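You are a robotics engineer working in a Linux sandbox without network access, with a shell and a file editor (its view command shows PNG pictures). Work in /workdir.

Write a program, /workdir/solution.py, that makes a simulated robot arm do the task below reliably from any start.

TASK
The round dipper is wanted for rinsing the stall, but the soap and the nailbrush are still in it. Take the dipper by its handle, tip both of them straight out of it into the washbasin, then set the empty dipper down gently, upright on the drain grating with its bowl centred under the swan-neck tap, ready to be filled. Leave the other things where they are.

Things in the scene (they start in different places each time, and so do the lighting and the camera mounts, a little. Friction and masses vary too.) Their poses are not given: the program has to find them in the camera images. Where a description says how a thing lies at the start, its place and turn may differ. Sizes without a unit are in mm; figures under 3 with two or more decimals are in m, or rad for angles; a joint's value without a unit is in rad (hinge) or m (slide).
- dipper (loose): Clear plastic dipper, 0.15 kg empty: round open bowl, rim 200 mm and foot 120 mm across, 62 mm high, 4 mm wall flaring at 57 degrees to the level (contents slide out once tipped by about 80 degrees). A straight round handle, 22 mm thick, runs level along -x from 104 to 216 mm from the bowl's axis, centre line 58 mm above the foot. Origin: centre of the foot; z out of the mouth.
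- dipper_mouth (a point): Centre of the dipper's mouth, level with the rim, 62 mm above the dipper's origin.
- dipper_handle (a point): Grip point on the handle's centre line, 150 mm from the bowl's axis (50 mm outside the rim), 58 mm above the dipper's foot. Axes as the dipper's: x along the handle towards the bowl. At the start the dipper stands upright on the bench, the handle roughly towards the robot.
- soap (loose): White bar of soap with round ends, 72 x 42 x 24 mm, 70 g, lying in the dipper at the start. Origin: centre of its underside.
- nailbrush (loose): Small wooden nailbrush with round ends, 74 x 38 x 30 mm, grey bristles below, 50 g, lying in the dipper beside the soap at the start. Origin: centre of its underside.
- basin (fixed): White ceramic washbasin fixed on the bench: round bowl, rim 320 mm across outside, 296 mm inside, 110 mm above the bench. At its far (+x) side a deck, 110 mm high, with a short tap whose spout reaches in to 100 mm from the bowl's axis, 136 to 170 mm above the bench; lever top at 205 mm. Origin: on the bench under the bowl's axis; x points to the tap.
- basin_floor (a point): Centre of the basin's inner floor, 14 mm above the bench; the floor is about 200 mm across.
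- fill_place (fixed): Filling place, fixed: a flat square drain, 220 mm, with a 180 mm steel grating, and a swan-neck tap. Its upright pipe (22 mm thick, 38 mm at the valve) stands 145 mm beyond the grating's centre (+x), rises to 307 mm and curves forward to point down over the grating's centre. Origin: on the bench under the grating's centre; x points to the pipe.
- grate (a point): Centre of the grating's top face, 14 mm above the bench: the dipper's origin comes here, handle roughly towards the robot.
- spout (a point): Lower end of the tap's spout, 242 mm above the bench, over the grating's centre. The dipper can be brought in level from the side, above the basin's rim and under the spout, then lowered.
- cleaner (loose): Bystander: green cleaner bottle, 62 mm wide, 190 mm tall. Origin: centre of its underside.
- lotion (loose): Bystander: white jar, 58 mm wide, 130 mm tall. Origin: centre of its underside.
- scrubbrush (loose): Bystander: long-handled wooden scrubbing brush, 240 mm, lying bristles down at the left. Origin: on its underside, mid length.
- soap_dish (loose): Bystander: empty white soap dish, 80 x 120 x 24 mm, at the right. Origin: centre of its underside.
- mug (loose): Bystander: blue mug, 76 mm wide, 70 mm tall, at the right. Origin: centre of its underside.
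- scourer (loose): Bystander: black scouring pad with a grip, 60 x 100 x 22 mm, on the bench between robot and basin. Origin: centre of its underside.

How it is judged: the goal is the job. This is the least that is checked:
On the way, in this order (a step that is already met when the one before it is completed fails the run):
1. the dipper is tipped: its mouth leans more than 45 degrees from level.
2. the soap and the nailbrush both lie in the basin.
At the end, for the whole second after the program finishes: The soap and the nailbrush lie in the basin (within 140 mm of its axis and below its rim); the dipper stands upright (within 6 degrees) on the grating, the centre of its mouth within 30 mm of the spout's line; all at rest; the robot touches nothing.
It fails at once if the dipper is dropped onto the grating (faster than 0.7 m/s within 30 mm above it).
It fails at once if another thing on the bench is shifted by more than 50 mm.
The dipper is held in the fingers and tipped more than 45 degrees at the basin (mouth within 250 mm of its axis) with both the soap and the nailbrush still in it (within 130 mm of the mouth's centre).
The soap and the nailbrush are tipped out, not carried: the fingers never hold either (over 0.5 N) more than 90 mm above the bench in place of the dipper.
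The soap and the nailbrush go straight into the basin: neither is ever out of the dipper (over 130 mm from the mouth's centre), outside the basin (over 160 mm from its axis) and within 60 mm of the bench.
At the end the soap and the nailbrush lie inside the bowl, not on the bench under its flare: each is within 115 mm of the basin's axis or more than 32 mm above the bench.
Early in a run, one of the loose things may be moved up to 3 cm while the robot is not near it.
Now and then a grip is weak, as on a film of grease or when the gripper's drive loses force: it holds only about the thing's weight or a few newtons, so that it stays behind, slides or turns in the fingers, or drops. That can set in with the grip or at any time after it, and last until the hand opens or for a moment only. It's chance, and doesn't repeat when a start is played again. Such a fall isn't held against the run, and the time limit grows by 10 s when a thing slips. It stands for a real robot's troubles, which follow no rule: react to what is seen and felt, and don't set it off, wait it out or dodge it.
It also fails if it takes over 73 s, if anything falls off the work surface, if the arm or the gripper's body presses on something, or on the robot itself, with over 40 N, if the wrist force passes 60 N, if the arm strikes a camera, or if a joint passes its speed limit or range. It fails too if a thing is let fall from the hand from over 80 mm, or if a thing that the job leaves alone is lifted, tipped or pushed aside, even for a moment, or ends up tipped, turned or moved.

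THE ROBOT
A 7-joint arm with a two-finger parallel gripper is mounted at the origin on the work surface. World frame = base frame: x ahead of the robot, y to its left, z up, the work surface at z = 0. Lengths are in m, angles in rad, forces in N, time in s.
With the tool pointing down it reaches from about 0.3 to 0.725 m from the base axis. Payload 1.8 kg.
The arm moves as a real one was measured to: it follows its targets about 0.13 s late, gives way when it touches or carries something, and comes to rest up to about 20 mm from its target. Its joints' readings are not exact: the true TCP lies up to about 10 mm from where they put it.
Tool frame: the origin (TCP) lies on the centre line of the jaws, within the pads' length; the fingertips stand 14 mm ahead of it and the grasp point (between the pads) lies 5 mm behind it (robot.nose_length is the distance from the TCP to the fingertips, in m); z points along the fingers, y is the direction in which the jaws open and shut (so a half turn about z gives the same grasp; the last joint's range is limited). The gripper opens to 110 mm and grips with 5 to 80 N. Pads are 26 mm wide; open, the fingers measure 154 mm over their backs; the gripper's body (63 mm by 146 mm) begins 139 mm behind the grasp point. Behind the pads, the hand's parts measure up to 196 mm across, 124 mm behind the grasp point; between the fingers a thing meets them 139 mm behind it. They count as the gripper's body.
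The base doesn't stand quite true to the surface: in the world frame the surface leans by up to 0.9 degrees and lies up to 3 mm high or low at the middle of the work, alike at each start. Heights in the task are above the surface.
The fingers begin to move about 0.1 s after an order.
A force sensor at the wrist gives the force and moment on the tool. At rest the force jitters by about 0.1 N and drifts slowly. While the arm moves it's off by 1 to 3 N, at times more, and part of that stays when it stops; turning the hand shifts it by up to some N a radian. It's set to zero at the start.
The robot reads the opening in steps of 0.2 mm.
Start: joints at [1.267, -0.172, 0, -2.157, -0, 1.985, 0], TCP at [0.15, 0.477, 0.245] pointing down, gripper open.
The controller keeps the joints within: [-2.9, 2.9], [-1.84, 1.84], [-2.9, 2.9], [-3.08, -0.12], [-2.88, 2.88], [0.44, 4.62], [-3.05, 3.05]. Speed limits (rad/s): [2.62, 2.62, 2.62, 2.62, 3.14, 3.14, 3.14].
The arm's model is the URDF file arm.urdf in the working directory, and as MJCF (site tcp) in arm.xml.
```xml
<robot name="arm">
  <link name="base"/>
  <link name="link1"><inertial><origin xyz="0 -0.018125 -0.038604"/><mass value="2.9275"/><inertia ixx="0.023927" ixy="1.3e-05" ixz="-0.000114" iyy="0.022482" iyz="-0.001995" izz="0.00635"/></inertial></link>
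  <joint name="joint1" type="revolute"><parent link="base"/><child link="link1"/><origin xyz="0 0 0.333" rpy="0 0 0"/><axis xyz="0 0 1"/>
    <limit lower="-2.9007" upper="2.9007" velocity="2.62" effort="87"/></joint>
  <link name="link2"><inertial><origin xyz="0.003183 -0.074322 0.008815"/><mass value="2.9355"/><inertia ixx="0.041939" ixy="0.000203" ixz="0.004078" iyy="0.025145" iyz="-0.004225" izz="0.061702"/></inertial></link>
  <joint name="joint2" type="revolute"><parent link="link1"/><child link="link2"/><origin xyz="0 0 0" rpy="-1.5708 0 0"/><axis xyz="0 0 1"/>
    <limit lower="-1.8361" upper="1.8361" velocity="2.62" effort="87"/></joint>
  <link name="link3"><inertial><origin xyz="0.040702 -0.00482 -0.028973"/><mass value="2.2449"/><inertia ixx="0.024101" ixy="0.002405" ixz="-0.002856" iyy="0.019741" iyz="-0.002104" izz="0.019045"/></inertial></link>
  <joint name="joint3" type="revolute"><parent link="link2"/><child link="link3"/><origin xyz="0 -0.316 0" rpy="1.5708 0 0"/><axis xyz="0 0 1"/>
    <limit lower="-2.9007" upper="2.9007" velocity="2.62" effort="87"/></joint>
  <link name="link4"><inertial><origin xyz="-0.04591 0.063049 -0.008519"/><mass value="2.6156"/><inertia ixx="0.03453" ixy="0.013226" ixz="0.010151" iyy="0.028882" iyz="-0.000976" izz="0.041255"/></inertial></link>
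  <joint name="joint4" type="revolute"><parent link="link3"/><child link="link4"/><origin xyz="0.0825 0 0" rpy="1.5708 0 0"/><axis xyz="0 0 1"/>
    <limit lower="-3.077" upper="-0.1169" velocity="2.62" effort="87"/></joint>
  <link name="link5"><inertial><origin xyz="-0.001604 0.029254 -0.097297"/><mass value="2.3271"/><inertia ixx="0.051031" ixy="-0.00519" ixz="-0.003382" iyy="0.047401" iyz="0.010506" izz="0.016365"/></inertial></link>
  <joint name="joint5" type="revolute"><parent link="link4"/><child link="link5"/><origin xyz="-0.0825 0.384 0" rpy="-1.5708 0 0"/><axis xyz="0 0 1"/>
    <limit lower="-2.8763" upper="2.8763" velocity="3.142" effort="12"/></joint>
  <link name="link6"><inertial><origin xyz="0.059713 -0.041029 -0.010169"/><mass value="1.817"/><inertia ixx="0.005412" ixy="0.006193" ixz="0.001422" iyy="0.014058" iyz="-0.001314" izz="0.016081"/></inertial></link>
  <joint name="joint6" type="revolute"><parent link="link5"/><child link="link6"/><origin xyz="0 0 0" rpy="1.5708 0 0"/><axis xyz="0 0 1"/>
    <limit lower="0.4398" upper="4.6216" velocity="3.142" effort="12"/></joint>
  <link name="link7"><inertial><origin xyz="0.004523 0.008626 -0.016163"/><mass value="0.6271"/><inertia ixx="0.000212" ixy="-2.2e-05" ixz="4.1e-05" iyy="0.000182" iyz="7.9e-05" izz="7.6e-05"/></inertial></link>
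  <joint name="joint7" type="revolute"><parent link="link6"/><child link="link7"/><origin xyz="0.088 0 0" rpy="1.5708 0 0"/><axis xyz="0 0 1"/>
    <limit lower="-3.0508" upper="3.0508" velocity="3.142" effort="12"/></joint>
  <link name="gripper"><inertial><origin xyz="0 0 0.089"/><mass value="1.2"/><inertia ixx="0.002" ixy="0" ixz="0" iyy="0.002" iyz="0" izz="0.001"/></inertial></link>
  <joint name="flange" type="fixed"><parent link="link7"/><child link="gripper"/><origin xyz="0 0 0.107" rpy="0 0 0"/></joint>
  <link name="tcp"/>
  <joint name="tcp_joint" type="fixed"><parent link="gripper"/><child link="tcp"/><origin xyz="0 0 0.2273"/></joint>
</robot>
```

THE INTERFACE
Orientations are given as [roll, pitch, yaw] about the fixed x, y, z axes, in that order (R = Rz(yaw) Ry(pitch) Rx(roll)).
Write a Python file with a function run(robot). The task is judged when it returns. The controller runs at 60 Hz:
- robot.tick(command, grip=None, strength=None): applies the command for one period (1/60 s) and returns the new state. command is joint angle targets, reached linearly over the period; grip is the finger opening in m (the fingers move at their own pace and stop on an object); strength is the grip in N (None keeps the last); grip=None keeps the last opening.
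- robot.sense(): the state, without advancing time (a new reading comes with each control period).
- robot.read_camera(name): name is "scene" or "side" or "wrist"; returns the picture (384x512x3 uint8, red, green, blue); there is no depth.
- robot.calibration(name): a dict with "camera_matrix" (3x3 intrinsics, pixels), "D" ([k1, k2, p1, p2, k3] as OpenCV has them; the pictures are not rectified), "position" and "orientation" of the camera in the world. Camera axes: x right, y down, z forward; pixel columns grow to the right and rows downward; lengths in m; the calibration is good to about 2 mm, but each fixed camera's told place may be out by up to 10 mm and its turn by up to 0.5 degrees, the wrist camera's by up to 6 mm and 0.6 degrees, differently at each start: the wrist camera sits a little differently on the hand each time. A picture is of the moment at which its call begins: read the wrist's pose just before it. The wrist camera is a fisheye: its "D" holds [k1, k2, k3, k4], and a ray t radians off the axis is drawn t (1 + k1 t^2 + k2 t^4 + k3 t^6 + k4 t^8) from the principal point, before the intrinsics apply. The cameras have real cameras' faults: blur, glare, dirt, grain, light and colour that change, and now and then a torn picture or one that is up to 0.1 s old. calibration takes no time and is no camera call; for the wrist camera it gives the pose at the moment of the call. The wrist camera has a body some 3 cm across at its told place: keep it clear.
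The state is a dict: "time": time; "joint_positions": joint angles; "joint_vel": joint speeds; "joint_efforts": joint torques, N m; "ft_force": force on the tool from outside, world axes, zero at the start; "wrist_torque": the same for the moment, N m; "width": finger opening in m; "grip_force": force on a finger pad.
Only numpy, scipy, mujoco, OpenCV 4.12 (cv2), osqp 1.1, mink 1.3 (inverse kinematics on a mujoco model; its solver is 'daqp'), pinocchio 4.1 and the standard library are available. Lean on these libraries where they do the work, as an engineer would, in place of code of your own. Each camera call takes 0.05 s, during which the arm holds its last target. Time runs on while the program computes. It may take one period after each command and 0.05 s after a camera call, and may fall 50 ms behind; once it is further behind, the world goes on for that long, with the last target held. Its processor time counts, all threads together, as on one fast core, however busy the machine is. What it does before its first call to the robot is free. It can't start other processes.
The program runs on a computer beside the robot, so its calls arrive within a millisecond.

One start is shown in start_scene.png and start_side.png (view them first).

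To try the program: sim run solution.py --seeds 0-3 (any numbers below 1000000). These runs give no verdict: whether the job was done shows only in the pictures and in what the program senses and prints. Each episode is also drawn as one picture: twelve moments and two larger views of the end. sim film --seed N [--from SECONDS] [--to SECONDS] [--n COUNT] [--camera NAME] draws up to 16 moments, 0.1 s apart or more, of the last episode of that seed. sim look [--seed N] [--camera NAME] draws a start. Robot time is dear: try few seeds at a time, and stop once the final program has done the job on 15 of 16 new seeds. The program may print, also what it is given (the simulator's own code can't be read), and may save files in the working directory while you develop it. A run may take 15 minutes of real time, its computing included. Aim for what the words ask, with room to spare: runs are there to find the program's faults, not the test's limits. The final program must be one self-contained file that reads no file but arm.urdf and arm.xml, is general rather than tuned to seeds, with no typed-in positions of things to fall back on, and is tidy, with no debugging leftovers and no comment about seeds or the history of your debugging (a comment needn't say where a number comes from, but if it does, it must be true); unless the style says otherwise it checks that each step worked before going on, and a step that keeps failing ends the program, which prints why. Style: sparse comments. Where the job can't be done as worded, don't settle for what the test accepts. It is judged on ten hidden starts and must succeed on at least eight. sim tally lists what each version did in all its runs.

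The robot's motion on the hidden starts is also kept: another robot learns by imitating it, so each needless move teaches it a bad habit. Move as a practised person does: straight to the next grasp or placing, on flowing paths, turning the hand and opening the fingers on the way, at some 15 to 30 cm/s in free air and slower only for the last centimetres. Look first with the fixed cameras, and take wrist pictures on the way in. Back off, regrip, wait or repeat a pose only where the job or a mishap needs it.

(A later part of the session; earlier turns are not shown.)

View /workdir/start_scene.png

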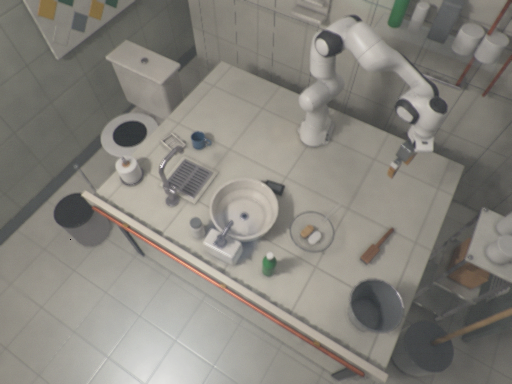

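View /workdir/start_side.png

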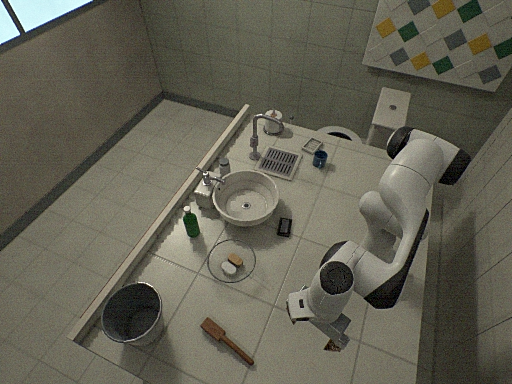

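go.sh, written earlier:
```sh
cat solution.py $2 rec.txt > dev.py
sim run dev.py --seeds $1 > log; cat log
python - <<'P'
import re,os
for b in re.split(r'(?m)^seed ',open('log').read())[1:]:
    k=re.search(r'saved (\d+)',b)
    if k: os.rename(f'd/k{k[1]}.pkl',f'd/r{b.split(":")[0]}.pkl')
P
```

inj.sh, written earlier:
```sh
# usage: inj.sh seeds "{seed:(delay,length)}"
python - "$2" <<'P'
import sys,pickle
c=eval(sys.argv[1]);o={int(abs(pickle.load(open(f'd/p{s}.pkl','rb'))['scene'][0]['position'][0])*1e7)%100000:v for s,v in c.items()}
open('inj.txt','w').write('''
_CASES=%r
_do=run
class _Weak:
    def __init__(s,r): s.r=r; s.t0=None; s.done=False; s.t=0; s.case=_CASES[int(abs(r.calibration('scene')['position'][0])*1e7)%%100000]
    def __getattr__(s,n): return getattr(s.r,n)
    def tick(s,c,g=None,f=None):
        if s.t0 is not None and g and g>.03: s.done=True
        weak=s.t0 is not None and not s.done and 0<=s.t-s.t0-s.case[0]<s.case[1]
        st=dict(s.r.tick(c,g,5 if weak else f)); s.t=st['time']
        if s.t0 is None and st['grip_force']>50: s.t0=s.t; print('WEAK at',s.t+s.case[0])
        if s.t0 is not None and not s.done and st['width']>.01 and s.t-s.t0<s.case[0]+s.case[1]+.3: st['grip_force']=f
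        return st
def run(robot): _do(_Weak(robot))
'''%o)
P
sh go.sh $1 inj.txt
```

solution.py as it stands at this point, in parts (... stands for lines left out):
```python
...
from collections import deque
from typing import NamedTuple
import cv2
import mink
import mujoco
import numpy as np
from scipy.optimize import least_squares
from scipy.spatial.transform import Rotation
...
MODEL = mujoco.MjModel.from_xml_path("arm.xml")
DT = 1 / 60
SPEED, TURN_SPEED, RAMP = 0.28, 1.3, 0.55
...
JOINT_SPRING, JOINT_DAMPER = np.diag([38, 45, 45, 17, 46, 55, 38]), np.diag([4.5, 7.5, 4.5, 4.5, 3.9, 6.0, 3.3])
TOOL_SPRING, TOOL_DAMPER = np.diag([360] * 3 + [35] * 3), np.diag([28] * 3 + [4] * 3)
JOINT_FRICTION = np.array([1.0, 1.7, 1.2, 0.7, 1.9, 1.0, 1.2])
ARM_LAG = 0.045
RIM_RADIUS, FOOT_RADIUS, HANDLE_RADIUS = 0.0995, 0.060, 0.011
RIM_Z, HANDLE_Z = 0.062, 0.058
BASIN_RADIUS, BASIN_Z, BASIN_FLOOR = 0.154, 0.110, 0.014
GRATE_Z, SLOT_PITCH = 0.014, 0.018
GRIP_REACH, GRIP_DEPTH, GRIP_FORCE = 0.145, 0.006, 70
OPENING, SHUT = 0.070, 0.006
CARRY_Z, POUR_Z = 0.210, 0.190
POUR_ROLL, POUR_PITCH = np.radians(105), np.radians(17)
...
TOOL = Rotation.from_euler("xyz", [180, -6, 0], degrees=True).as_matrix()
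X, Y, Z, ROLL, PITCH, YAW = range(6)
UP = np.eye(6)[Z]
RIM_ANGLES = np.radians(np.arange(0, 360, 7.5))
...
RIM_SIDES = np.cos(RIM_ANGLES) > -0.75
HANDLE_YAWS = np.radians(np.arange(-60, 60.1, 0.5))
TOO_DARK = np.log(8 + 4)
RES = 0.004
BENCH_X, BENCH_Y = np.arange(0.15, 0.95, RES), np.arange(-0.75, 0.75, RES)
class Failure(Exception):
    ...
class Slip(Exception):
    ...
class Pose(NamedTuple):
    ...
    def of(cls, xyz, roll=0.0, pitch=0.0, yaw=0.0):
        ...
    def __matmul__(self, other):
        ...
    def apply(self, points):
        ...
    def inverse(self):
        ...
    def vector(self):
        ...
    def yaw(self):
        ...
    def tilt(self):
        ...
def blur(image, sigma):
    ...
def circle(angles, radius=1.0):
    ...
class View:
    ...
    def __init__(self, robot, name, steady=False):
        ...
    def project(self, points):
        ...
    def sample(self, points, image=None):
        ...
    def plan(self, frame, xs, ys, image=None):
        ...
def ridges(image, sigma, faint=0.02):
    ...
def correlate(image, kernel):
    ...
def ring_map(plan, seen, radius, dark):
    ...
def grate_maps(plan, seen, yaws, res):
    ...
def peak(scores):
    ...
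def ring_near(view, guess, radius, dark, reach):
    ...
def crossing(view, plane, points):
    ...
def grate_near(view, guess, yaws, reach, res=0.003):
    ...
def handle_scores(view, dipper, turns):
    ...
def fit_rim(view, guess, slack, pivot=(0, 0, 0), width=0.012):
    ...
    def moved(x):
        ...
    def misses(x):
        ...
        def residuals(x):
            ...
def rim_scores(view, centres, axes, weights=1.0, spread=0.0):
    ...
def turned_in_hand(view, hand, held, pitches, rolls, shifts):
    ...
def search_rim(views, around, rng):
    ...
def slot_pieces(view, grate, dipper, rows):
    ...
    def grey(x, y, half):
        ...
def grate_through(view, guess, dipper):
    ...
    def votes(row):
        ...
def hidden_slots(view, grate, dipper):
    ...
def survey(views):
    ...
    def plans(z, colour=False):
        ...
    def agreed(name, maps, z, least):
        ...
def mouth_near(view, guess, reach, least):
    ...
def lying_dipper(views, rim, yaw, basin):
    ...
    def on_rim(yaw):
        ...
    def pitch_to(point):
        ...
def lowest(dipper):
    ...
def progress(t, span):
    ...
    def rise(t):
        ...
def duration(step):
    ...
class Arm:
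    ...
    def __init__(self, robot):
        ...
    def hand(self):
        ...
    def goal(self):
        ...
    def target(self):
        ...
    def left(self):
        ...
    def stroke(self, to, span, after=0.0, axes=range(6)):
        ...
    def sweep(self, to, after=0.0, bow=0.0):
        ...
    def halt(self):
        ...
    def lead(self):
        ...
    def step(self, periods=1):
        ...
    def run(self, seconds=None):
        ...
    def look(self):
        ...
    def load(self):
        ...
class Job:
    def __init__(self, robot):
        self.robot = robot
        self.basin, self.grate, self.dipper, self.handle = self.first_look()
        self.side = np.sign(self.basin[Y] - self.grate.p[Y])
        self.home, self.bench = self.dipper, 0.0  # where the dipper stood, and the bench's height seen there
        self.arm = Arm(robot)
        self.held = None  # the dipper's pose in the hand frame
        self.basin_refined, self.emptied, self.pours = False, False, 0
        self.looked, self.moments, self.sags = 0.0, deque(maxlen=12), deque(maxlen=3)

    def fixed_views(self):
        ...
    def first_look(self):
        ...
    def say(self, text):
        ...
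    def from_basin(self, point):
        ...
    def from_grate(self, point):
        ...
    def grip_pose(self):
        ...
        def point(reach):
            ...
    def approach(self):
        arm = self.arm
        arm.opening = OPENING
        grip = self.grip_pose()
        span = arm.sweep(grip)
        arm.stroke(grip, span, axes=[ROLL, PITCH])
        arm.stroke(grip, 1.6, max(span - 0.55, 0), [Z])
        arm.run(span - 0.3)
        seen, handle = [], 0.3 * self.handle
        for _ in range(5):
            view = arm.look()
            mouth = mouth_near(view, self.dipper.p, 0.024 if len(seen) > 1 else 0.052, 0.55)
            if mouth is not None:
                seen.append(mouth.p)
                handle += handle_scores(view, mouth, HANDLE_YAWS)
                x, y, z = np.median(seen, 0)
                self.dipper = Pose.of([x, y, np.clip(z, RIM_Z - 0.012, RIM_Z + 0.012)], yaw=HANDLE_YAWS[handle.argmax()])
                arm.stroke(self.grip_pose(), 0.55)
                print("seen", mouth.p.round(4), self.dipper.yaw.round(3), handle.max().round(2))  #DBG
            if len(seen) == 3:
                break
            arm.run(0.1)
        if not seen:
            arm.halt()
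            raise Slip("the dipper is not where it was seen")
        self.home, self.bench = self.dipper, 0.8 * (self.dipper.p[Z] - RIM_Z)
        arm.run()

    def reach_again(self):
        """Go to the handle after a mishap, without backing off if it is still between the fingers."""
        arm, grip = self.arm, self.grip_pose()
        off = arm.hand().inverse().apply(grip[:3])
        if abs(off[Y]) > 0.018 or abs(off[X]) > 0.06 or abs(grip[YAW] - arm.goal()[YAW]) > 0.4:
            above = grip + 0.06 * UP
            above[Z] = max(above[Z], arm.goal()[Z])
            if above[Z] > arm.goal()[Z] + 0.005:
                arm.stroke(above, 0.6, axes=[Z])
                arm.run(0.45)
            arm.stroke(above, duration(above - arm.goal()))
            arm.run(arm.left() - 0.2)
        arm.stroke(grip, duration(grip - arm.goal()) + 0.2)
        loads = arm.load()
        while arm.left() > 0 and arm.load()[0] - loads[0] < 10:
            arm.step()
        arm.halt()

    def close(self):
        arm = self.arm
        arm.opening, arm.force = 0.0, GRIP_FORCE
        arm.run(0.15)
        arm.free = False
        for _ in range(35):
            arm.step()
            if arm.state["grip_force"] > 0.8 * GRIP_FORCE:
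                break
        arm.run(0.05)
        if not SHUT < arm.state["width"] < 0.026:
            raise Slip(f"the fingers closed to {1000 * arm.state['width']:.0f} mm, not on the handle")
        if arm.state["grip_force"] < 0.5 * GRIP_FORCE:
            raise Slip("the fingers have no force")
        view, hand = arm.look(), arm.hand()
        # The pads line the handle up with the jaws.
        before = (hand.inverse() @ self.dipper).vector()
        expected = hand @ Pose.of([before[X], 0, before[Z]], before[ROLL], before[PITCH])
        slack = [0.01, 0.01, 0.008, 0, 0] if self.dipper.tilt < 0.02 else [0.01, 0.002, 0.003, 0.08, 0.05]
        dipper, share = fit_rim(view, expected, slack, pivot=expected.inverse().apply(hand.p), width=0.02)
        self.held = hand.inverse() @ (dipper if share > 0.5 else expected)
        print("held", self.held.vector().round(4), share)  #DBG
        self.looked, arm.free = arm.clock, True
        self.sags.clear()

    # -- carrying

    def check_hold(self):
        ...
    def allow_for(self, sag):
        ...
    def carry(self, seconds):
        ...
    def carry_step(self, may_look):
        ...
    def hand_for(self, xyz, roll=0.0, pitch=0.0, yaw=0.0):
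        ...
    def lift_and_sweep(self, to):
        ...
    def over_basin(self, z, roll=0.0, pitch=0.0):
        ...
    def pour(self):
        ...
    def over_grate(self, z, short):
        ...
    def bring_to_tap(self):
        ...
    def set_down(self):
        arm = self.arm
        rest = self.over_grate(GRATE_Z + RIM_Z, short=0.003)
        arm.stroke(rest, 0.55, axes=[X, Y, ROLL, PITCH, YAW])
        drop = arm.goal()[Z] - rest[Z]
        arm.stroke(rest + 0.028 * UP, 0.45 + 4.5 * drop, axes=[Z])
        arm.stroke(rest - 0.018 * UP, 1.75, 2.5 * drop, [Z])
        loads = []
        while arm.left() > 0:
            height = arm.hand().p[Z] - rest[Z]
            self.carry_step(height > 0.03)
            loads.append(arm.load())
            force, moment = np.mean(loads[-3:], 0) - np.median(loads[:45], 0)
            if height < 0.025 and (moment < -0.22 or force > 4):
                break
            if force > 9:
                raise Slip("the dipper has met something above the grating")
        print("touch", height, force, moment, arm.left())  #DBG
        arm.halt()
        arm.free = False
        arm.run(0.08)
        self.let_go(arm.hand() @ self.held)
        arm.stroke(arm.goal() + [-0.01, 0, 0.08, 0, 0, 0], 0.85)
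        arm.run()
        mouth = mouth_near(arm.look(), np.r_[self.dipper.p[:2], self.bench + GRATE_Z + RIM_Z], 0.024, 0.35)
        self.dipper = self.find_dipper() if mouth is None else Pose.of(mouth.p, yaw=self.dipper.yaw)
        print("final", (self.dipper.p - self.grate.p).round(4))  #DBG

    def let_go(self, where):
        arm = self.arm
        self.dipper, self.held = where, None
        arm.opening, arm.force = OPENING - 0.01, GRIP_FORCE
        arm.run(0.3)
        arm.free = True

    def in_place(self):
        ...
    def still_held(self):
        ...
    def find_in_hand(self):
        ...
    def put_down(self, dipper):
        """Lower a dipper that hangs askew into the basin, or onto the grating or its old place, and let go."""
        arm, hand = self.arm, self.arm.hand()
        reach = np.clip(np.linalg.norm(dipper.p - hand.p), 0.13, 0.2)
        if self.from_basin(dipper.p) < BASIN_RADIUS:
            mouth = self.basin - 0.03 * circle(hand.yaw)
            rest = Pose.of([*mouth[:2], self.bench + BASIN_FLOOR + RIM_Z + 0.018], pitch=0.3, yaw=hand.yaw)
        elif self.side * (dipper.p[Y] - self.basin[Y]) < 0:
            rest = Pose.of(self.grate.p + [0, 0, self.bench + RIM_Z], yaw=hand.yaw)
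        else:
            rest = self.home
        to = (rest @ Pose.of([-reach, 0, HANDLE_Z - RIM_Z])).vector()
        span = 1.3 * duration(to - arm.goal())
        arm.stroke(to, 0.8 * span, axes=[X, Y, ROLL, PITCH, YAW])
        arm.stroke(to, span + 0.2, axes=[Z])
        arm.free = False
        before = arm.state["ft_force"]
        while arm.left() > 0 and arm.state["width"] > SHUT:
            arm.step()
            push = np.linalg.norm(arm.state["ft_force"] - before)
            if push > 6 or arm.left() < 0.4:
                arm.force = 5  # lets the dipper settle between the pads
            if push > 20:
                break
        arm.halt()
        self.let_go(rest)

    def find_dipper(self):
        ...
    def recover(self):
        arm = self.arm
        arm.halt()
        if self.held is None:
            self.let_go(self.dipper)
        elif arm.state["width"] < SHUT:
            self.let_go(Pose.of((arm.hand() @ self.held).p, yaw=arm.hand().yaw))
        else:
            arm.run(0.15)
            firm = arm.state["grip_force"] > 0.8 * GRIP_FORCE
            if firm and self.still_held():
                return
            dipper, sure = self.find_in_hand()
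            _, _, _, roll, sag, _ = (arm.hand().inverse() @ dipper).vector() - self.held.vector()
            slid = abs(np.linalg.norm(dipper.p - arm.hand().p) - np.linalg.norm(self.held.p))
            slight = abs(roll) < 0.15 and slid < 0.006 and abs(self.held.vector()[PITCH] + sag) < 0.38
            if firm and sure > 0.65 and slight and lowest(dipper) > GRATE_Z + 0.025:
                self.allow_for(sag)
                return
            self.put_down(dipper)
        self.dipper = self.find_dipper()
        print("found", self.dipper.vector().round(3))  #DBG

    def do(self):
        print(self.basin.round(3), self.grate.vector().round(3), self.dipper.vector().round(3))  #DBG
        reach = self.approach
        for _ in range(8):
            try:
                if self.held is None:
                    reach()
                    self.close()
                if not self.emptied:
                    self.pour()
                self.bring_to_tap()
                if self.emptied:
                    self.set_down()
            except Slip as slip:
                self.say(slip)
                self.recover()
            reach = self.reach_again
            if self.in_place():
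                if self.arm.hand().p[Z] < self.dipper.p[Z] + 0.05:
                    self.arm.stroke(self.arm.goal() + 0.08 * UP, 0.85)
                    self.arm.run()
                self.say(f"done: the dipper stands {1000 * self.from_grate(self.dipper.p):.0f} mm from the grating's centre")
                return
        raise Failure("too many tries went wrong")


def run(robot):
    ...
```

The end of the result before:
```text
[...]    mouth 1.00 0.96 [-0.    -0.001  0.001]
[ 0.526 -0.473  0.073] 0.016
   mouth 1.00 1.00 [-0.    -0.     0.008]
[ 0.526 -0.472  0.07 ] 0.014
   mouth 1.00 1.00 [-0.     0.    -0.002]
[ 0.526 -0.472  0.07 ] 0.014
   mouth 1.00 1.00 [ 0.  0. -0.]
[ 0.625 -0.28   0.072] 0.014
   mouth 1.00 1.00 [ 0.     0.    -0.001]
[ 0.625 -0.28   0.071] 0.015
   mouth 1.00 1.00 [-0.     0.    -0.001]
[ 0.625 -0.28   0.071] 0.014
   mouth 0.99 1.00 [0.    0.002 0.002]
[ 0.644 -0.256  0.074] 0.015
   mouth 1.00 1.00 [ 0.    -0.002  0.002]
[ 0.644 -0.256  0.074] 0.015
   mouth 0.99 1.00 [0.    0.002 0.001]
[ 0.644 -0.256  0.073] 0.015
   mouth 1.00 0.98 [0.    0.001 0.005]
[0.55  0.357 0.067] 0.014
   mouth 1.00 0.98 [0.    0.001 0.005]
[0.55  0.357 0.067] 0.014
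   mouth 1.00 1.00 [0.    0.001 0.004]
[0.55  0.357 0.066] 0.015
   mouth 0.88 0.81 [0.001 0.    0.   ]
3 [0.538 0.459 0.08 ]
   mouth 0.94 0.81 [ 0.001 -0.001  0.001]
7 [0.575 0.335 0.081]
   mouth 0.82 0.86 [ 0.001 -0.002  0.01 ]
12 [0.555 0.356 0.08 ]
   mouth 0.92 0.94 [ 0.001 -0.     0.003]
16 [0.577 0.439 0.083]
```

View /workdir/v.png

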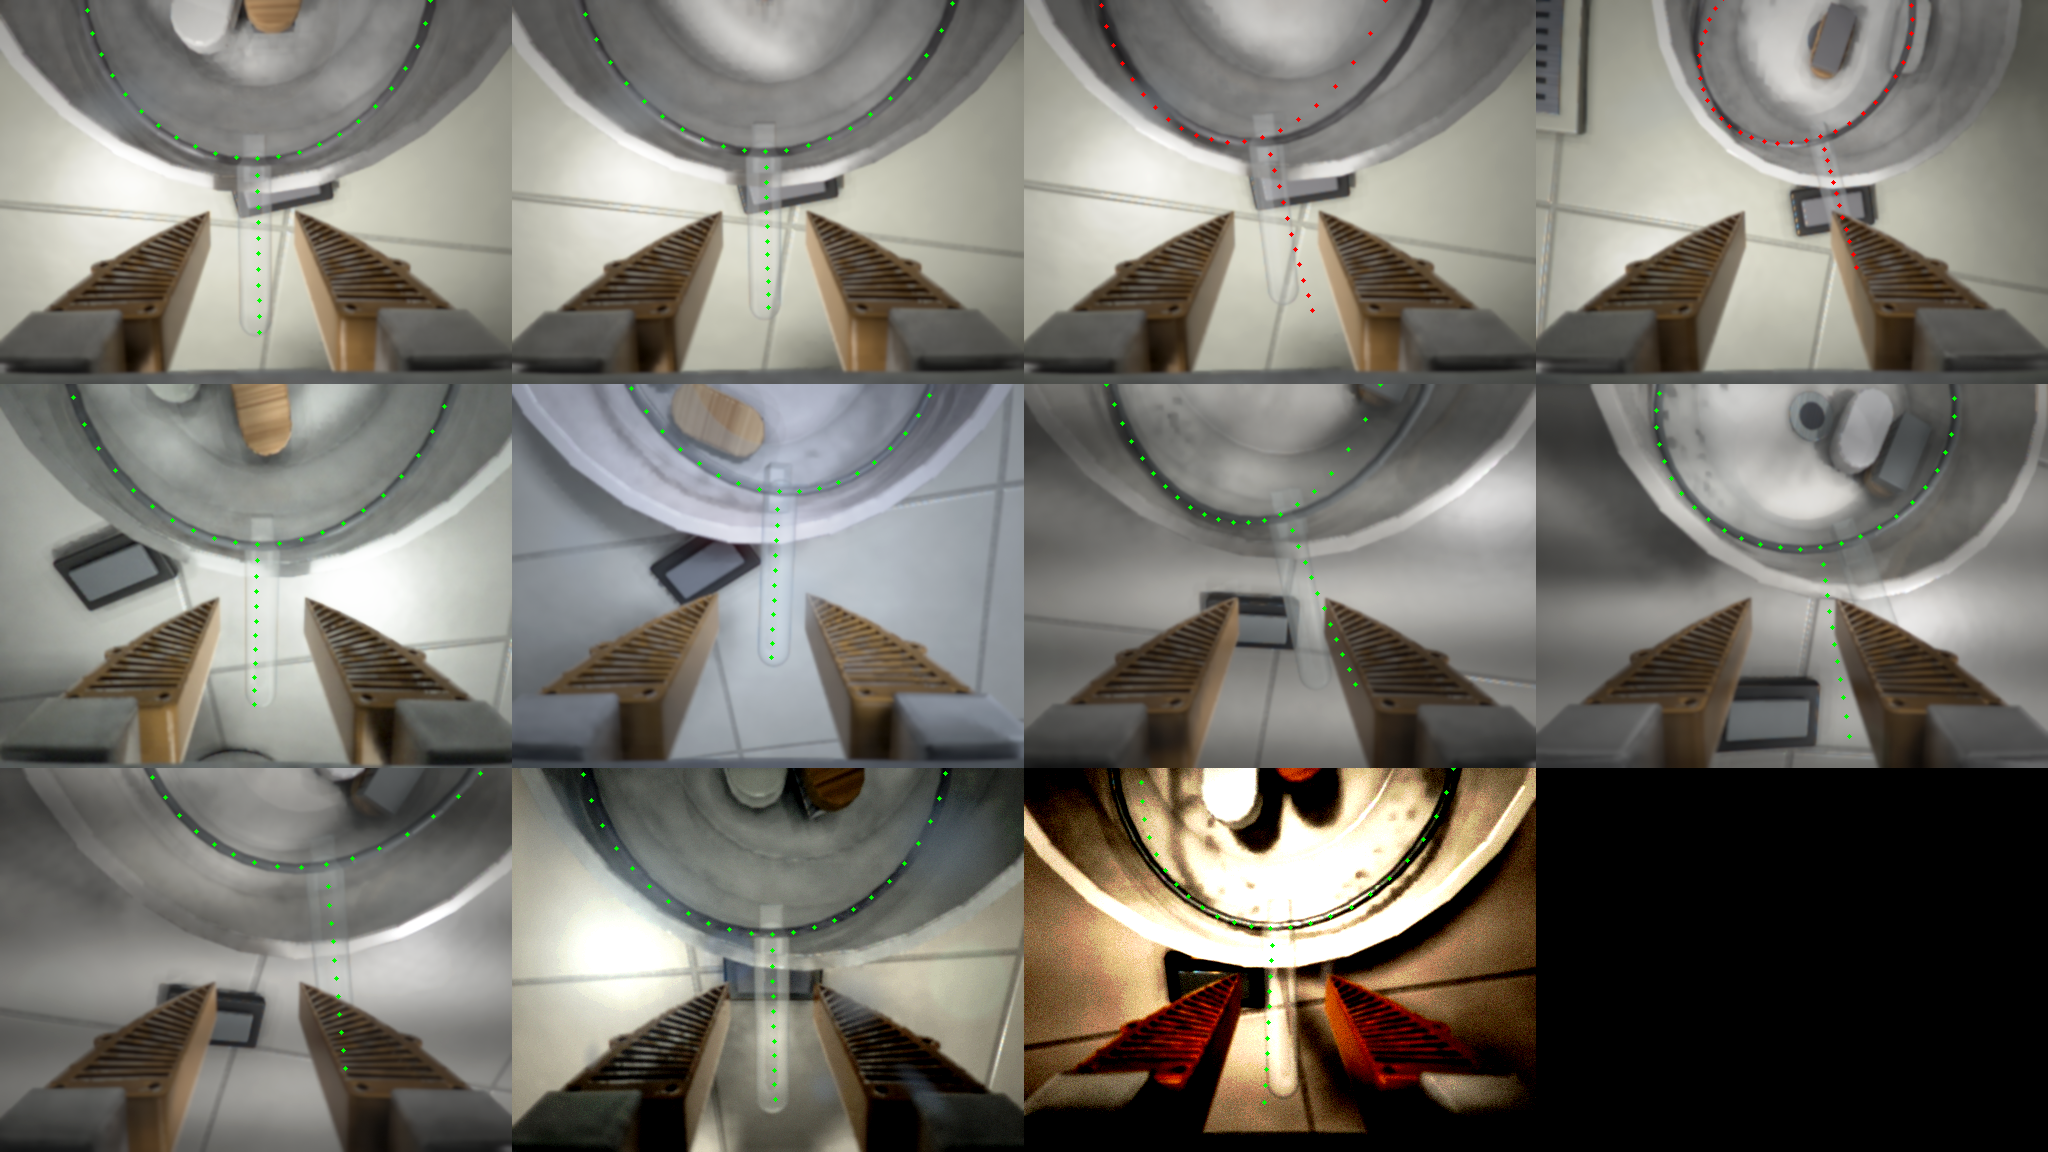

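```bash
cd /workdir; python - <<'E'
s=open('solution.py').read()
def rep(a,b,new):
    global s
    i=s.index(a);j=s.index(b,i) if b else len(s);s=s[:i]+new+s[j:]
rep("        # The pads line the handle up","        self.held = hand.inverse() @ (d",'''        # The pads line the handle up with the jaws.
        if self.dipper.tilt < 0.02:
            x, _, z = hand.inverse().apply(self.dipper.p)
            expected = Pose.of(hand.apply([x, 0, z]), yaw=hand.yaw)
            dipper, share = fit_rim(view, expected, [0.01, 0.01, 0.008, 0, 0], width=0.02)
            self.sideways = hand.inverse().apply(dipper.p)[Y]
        else:
            square = Pose.of([GRIP_REACH, self.sideways, RIM_Z - HANDLE_Z])
            _, expected = turned_in_hand(view, hand, square, np.radians(np.arange(-20, 21, 2)),
                                         np.radians(np.arange(-48, 49, 4)), np.outer(np.arange(-8, 21), [0.003, 0, 0]))
            dipper, share = fit_rim(view, expected, [0.002, 0.001, 0.002, 0.05, 0.03],
                                    pivot=expected.inverse().apply(hand.p), width=0.006)
''')
s=s.replace("        self.held = None  # the dipper's pose in the hand frame\n","        self.held = None  # the dipper's pose in the hand frame\n        self.sideways = 0.0  # how far off the jaws' middle the wrist camera sees a held dipper\n")
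rep('        """Lower a dipper that hangs',"        to = (rest @",'''        """Lower a dipper that hangs askew into the basin, or onto the grating or its old place."""
        arm, hand = self.arm, self.arm.hand()
        reach = np.clip(np.linalg.norm(dipper.p - hand.p), 0.14, 0.2)
        if self.from_basin(dipper.p) < BASIN_RADIUS:
            # With the handle across the rim and the fingers just outside it.
            on_rim = self.basin - BASIN_RADIUS * circle(hand.yaw) + [0, 0, self.bench + HANDLE_RADIUS]
            rest = Pose.of(on_rim, pitch=0.25, yaw=hand.yaw) @ Pose.of([reach - 0.028, 0, RIM_Z - HANDLE_Z])
        elif self.side * (dipper.p[Y] - self.basin[Y]) < 0:
            rest = Pose.of(self.grate.p + [0, 0, self.bench + RIM_Z], yaw=hand.yaw)
        else:
            rest = self.home
''')
s=s.replace("        arm.halt()\n        self.let_go(rest)\n","        arm.halt()\n        return rest\n")
rep("            self.put_down(dipper)\n","        self.dipper = self.find_dipper()\n        print(\"found",'''            rest = self.put_down(dipper)
            if rest.tilt > 0.1 and arm.state["width"] > SHUT and np.linalg.norm((arm.hand().p - rest.p)[:2]) > 0.12:
                # The handle is still between the pads: a fresh grip is all it takes.
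                self.let_go(rest, 0.045)
                self.reach = arm.halt
                return
            self.let_go(rest)
''')
s=s.replace("def let_go(self, where):","def let_go(self, where, opening=OPENING - 0.01):").replace("arm.opening, arm.force = OPENING - 0.01, GRIP_FORCE","arm.opening, arm.force = opening, GRIP_FORCE")
s=s.replace("        reach = self.approach\n","").replace("                    reach()\n","                    reach, self.reach = self.reach, self.reach_again\n                    reach()\n").replace("            reach = self.reach_again\n            if self.in_place","            if self.in_place")
s=s.replace("        self.arm = Arm(robot)\n","        self.arm = Arm(robot)\n        self.reach = self.approach  # how to get to the handle next\n")
open('solution.py','w').write(s)
E
sed -i 's/^    print("   mouth.*//' solution.py; sh inj.sh 21-23 "{21:(3.3,99),22:(4.6,99),23:(5.6,99)}"; sh go.sh 100-107
```

```text
seed 21: ran (18.02 s, 0.18 s of it while the program computed)
  peaks (forces smoothed over 0.04 s; joint_speed as a share of its limit): {'wrist_N': 7.13, 'joint_speed': 0.39}
  printed:
    [ 0.569 -0.017  0.11 ] [ 0.515 -0.351  0.014  0.     0.    -0.052] [0.536 0.34  0.062 0.    0.    0.463]
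    seen [0.5458 0.3394 0.0696] 0.454 1.5
    seen [0.5455 0.3398 0.0681] 0.454 2.41
    seen [0.5457 0.3398 0.0677] 0.454 3.3
    WEAK at 6.8167
    held [ 0.1447 -0.      0.005  -0.0016 -0.003   0.    ] 0.8387096774193549
    basin [ 0.013 -0.007  0.   ] 0.32569242
    hold 7.00 0.18 0.36 -14.0 24 0.2
    hold 7.13 0.15 0.28 34.0 -36 0.3
    hold 7.48 0.09 0.53 -12.5 42 0.7
    hold 7.55 0.10 0.44 -11.0 42 0.5
      7.5 s  the dipper has turned in the fingers
    hold 7.77 0.08 0.36 -14.0 36 0.3
    hold 8.12 0.11 0.53 -14.0 42 0.7
    hold 8.18 0.13 0.45 -6.5 42 0.8
      8.2 s  the dipper has turned in the fingers
    hold 8.40 0.22 0.46 -14.0 24 0.7
    hold 8.47 0.21 0.54 -14.0 42 0.6
    in hand [ 0.168 -0.    -0.019  0.731  0.137  0.   ] 0.7610239391980317
    held [ 0.1519 -0.0041 -0.0101  0.1544  0.1079 -0.0025] 0.9393939393939394
    grate [ 0.0079 -0.0026  0.    ] 0
    grate [ 0.0079 -0.0026  0.    ] 0
    grate [ 0.0079 -0.0026  0.    ] 0
    touch -0.006604285214761002 2.310189628346913 -0.22552057505263595 0.4183333333332566
    final [0.0109 0.0038 0.0698]
     16.7 s  done: the dipper stands 12 mm from the grating's centre
    saved 82119
seed 22: ran (21.55 s, 0.25 s of it while the program computed)
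  peaks (forces smoothed over 0.04 s; joint_speed as a share of its limit): {'wrist_N': 4.65, 'joint_speed': 0.48}
  printed:
    [ 0.555 -0.081  0.11 ] [ 0.509 -0.394  0.014  0.     0.     0.052] [ 0.59   0.348  0.062  0.     0.    -0.367]
    seen [0.5995 0.3473 0.0625] -0.367 1.29
    seen [0.6023 0.34   0.0554] -0.367 1.4
    seen [0.599  0.3487 0.0626] -0.367 2.25
    WEAK at 8.075
    held [ 0.1433  0.0004  0.0034  0.0007 -0.0032 -0.    ] 1.0
    basin [ 0.013 -0.007  0.   ] 0.2874763
    hold 6.42 0.34 0.35 -0.5 36 0.16666666666666666
    hold 8.31 0.04 0.45 -12.5 36 0.4166666666666667
    hold 8.38 0.05 0.57 -14.0 36 0.5
      8.4 s  the dipper has turned in the fingers
    hold 8.59 0.05 0.57 -14.0 36 0.5
    hold 8.66 0.05 0.51 -14.0 36 0.4166666666666667
    in hand [ 0.166  0.    -0.02   0.524  0.136 -0.   ] 0.6897959444117667
    held [ 0.1624  0.0028  0.0043  0.1073 -0.0029 -0.0004] 0.64
    basin [0.005 0.001 0.   ] 0.34834203
    hold 13.12 0.30 0.35 -6.5 24 0.375
    hold 13.25 0.30 0.39 4.0 -30 0.25
    hold 13.60 0.28 0.36 -12.5 -42 0.125
    hold 13.95 0.37 0.43 -8.0 -42 0.375
    hold 14.30 0.35 0.41 -8.0 -42 0.5
    hold 16.40 0.31 0.47 19.0 30 0.375
    hold 16.75 0.31 0.40 19.0 30 0.0
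    hold 17.45 0.45 0.54 -5.0 -42 0.625
    grate [ 0.008  -0.0061  0.    ] 0
    grate [ 0.0079 -0.0054  0.    ] 0
    grate [ 0.008  -0.0091  0.    ] 0
    touch 0.015072113428948875 0.8254942427195637 -0.24598755031646 1.1016666666667092
    final [0.0138 0.0003 0.0657]
     20.2 s  done: the dipper stands 14 mm from the grating's centre
    saved 85675
seed 23: ran (20.48 s, 0.23 s of it while the program computed)
  peaks (forces smoothed over 0.04 s; joint_speed as a share of its limit): {'wrist_N': 4.37, 'joint_speed': 0.49}
  printed:
    [0.587 0.079 0.11 ] [ 0.565  0.417  0.014  0.     0.    -0.052] [ 0.568 -0.21   0.062  0.     0.     0.087]
    seen [ 0.5761 -0.2183  0.0757] 0.087 1.14
    seen [ 0.576  -0.2185  0.0726] 0.087 1.17
    seen [ 0.5761 -0.2182  0.0712] 0.087 2.15
    WEAK at 10.633299999999998
    held [ 1.447e-01 -1.000e-04  9.000e-04 -1.900e-03 -2.800e-03  0.000e+00] 0.8787878787878788
    basin [ 0.005 -0.003  0.   ] 0.27768984
    hold 10.67 0.59 0.73 1.0 -12 1.0
    hold 11.37 0.10 0.30 -14.0 -42 1.0
    hold 11.43 0.12 0.38 17.5 -24 1.0
     11.4 s  the dipper has turned in the fingers
    hold 11.65 0.07 0.32 20.5 -42 1.0
    hold 11.72 0.10 0.30 26.5 -36 1.0
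    in hand [ 0.168 -0.    -0.011 -1.049  0.067  0.   ] 0.719647177172774
    held [ 0.1649  0.0018  0.0289  0.1641 -0.148  -0.0016] 0.9166666666666666
    grate [0.002  0.0041 0.    ] 0
    grate [0.002  0.0041 0.    ] 0
    grate [0.002  0.0101 0.    ] 0
    touch 0.005436173054808285 2.6541833489428743 -0.22336043040409675 0.6516666666667277
    final [-0.0027 -0.0102  0.0695]
     19.1 s  done: the dipper stands 11 mm from the grating's centre
    saved 24762
seed 21 drawn, picture: /workdir/pics/film_50_21.png
seed 22 drawn, picture: /workdir/pics/film_50_22.png
seed 23 drawn, picture: /workdir/pics/film_50_23.png
3 run
seed 100: ran (15.29 s, 0.17 s of it while the program computed)
  peaks (forces smoothed over 0.04 s; joint_speed as a share of its limit): {'wrist_N': 4.54, 'joint_speed': 0.42}
  printed:
    [0.543 0.031 0.11 ] [ 0.513 -0.324  0.014  0.     0.     0.105] [ 0.524  0.436  0.062  0.     0.    -0.122]
    seen [0.5203 0.4383 0.0666] -0.131 1.06
    seen [0.5199 0.4399 0.0651] -0.131 1.95
    seen [0.5183 0.4407 0.0513] -0.131 2.95
    held [ 0.1438 -0.0004  0.0018  0.0006 -0.003  -0.    ] 0.8181818181818182
    basin [ 0.001 -0.003  0.   ] 0.29267693
    grate [0.005  0.0003 0.    ] 0
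    grate [0.005  0.0003 0.    ] 0
    grate [0.005 0.002 0.   ] 0
    touch -0.005675294127220579 4.033282249693645 -0.19510467598991046 0.4516666666665934
    final [ 0.0066 -0.0023  0.0685]
     13.9 s  done: the dipper stands 7 mm from the grating's centre
    saved 13523
seed 101: ran (16.73 s, 0.18 s of it while the program computed)
  peaks (forces smoothed over 0.04 s; joint_speed as a share of its limit): {'wrist_N': 4.52, 'joint_speed': 0.52}
  printed:
    [0.555 0.085 0.11 ] [0.538 0.426 0.014 0.    0.    0.   ] [ 0.576 -0.216  0.062  0.     0.     0.271]
    seen [ 0.5749 -0.2147  0.0712] 0.253 1.01
    seen [ 0.5746 -0.2143  0.0689] 0.253 1.9
    seen [ 0.5743 -0.214   0.0688] 0.253 2.42
    held [ 0.1437  0.0011  0.0029 -0.0025 -0.0028  0.    ] 1.0
    basin [-0.007 -0.023  0.   ] 0.24623832
    grate [0.002 0.023 0.   ] 2
    grate [0.002 0.023 0.   ] 0
    grate [0.002 0.023 0.   ] 0
    touch -0.0034612370904398837 4.330765431212783 -0.15326897212405427 0.5016666666665959
    final [0.0011 0.0019 0.0655]
     15.4 s  done: the dipper stands 2 mm from the grating's centre
    saved 20712
seed 102: ran (16.47 s, 0.17 s of it while the program computed)
  peaks (forces smoothed over 0.04 s; joint_speed as a share of its limit): {'wrist_N': 4.69, 'joint_speed': 0.43}
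  printed:
    [0.587 0.003 0.11 ] [0.61  0.332 0.014 0.    0.    0.   ] [ 0.564 -0.28   0.062  0.     0.    -0.131]
    seen [ 0.5713 -0.2777  0.0694] -0.14 1.18
    seen [ 0.5715 -0.2778  0.0653] -0.131 2.1
    seen [ 0.5718 -0.2773  0.0659] -0.131 3.1
    held [ 0.1443  0.0018  0.0034 -0.0017 -0.0031  0.    ] 0.9393939393939394
    basin [0.013 0.005 0.   ] 0.31460094
    grate [-0.001   0.0086  0.    ] 0
    grate [-0.001   0.0086  0.    ] 0
    grate [-0.001  0.008  0.   ] 0
    touch -0.0033627545156963423 4.444279914150274 -0.1705956170357899 0.5016666666665959
    final [0.0031 0.0015 0.0599]
     15.1 s  done: the dipper stands 3 mm from the grating's centre
    saved 70881
seed 103: ran (14.89 s, 0.19 s of it while the program computed)
  peaks (forces smoothed over 0.04 s; joint_speed as a share of its limit): {'wrist_N': 4.11, 'joint_speed': 0.42}
  printed:
    [0.543 0.043 0.11 ] [ 0.532 -0.31   0.014  0.     0.     0.052] [0.558 0.34  0.062 0.    0.    0.227]
    seen [0.5591 0.3398 0.0642] 0.218 1.46
    seen [0.5586 0.3407 0.0647] 0.218 2.34
    seen [0.5584 0.3411 0.0645] 0.227 2.79
    held [ 0.1447 -0.002   0.0029  0.0002 -0.0029 -0.    ] 1.0
    basin [ 0.005 -0.003  0.   ] 0.31303626
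    grate [ 0.002  -0.0037  0.    ] 0
    grate [ 0.002  -0.0037  0.    ] 0
    grate [ 0.002  -0.0037  0.    ] 0
    touch -0.003545538979460694 4.146064755161627 -0.1140584409666262 0.5016666666665959
    final [ 0.0047 -0.0031  0.067 ]
     13.5 s  done: the dipper stands 6 mm from the grating's centre
    saved 60703
seed 104: ran (15.27 s, 0.17 s of it while the program computed)
  peaks (forces smoothed over 0.04 s; joint_speed as a share of its limit): {'wrist_N': 4.35, 'joint_speed': 0.43}
  printed:
    [ 0.593 -0.017  0.11 ] [ 0.519 -0.363  0.014  0.     0.     0.   ] [0.652 0.26  0.062 0.    0.    0.026]
    seen [0.6562 0.2638 0.0695] 0.017 1.24
    seen [0.6559 0.2647 0.0696] 0.017 2.21
    seen [0.6558 0.2652 0.0689] 0.017 3.1
    held [ 0.1442  0.0006  0.0014 -0.0006 -0.0023  0.    ] 0.8181818181818182
    basin [0.005 0.001 0.   ] 0.2970642
    grate [ 0.008 -0.004  0.   ] 0
    grate [ 0.008 -0.001  0.   ] 0
    grate [ 0.008  -0.0016  0.    ] 0
    touch -0.001810120855852082 4.00581429648569 -0.12148029103515368 0.5349999999999309
    final [ 0.0013 -0.0028  0.0686]
     13.9 s  done: the dipper stands 3 mm from the grating's centre
    saved 61486
seed 105: ran (16.96 s, 0.19 s of it while the program computed)
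  peaks (forces smoothed over 0.04 s; joint_speed as a share of its limit): {'wrist_N': 4.51, 'joint_speed': 0.5}
  printed:
    [0.579 0.085 0.11 ] [0.552 0.398 0.014 0.    0.    0.   ] [ 0.514 -0.254  0.062  0.     0.     0.358]
    seen [ 0.5318 -0.2553  0.0695] 0.349 1.34
    seen [ 0.5309 -0.2547  0.0684] 0.349 2.24
    seen [ 0.5314 -0.2543  0.068 ] 0.349 3.13
    held [ 0.1442 -0.0021  0.0025 -0.0029 -0.0021  0.    ] 0.9696969696969697
    basin [ 0.005 -0.007  0.   ] 0.16150981
    hold 11.59 0.76 0.98 1.0 -12 1.0
    grate [0.011  0.0176 0.    ] 0
    grate [0.011  0.0146 0.    ] 0
    grate [0.011  0.0146 0.    ] 0
    touch -0.0028214806517467966 4.475559980954914 -0.18003174672338135 0.5016666666665959
    final [0.0017 0.001  0.0666]
     15.6 s  done: the dipper stands 2 mm from the grating's centre
    saved 9011
seed 106: ran (15.28 s, 0.18 s of it while the program computed)
  peaks (forces smoothed over 0.04 s; joint_speed as a share of its limit): {'wrist_N': 4.42, 'joint_speed': 0.43}
  printed:
    [ 0.631 -0.017  0.11 ] [ 0.596 -0.36   0.014  0.     0.    -0.052] [ 0.566  0.34   0.062  0.     0.    -0.34 ]
    seen [0.5668 0.3476 0.0691] -0.34 1.55
    seen [0.5669 0.3485 0.0692] -0.34 2.44
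    seen [0.5669 0.3484 0.068 ] -0.34 3.33
    held [ 0.1444 -0.0009 -0.0004  0.0009 -0.0026 -0.    ] 0.9696969696969697
    basin [-0.007  0.021  0.   ] 0.2883048
    grate [ 0.011  -0.0139  0.    ] 0
    grate [ 0.011  -0.0139  0.    ] 0
    grate [ 0.011  -0.0109  0.    ] 0
    touch -0.0009184579310510671 4.3866322415161125 -0.13802160758710283 0.5516666666665984
    final [ 0.0025 -0.0014  0.0718]
     13.9 s  done: the dipper stands 3 mm from the grating's centre
    saved 19148
seed 107: ran (23.62 s, 0.24 s of it while the program computed)
  peaks (forces smoothed over 0.04 s; joint_speed as a share of its limit): {'wrist_N': 4.83, 'joint_speed': 0.41}
  printed:
    [ 0.625 -0.017  0.11 ] [0.567 0.346 0.014 0.    0.    0.105] [ 0.588 -0.328  0.062  0.     0.     0.227]
    seen [ 0.5901 -0.3326  0.0691] 0.209 1.56
    seen [ 0.5897 -0.3324  0.0689] 0.209 2.56
    seen [ 0.5891 -0.3323  0.0676] 0.209 3.56
    held [ 0.1428 -0.0004  0.0005 -0.001  -0.0021  0.    ] 0.9696969696969697
      5.8 s  the fingers have lost their force
    in hand [ 0.143 -0.    -0.005 -0.001  0.033  0.   ] 0.989736230982529
    found [ 0.589 -0.334  0.067  0.     0.     0.218]
    held [ 0.1437 -0.002   0.0007  0.0005 -0.0017 -0.    ] 0.9696969696969697
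    basin [0.001 0.001 0.   ] 0.30570385
     12.8 s  the fingers have lost their force
    hold 13.01 0.42 0.95 -9.5 -18 0.6666666666666666
    in hand [ 0.138 -0.002  0.02  -0.418 -0.141 -0.   ] 0.7229256148453759
    held [ 0.1443 -0.0018  0.0161 -0.1752 -0.0801  0.0016] 0.75
    hold 18.36 0.59 0.99 13.0 6 0.5454545454545454
     18.4 s  the dipper has turned in the fingers
    hold 18.57 0.64 1.00 13.0 6 0.6363636363636364
    in hand [ 0.144 -0.002 -0.019 -0.07   0.164  0.002] 0.9905740214899539
     18.6 s  allowing for a sag of 14 degrees in the fingers
    grate [0.002 0.005 0.   ] 0
    grate [0.002 0.005 0.   ] 0
    grate [0.002 0.005 0.   ] 0
    touch -0.008425920570085899 1.583674042633421 -0.2312243588552596 0.3850000000000833
    final [0.0058 0.01   0.0652]
     22.3 s  done: the dipper stands 12 mm from the grating's centre
    saved 20975
seed 100 drawn, picture: /workdir/pics/film_58_100.png
seed 101 drawn, picture: /workdir/pics/film_58_101.png
seed 102 drawn, picture: /workdir/pics/film_58_102.png
seed 103 drawn, picture: /workdir/pics/film_58_103.png
seed 104 drawn, picture: /workdir/pics/film_58_104.png
seed 105 drawn, picture: /workdir/pics/film_58_105.png
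seed 106 drawn, picture: /workdir/pics/film_58_106.png
seed 107 drawn, picture: /workdir/pics/film_58_107.png
8 run
```

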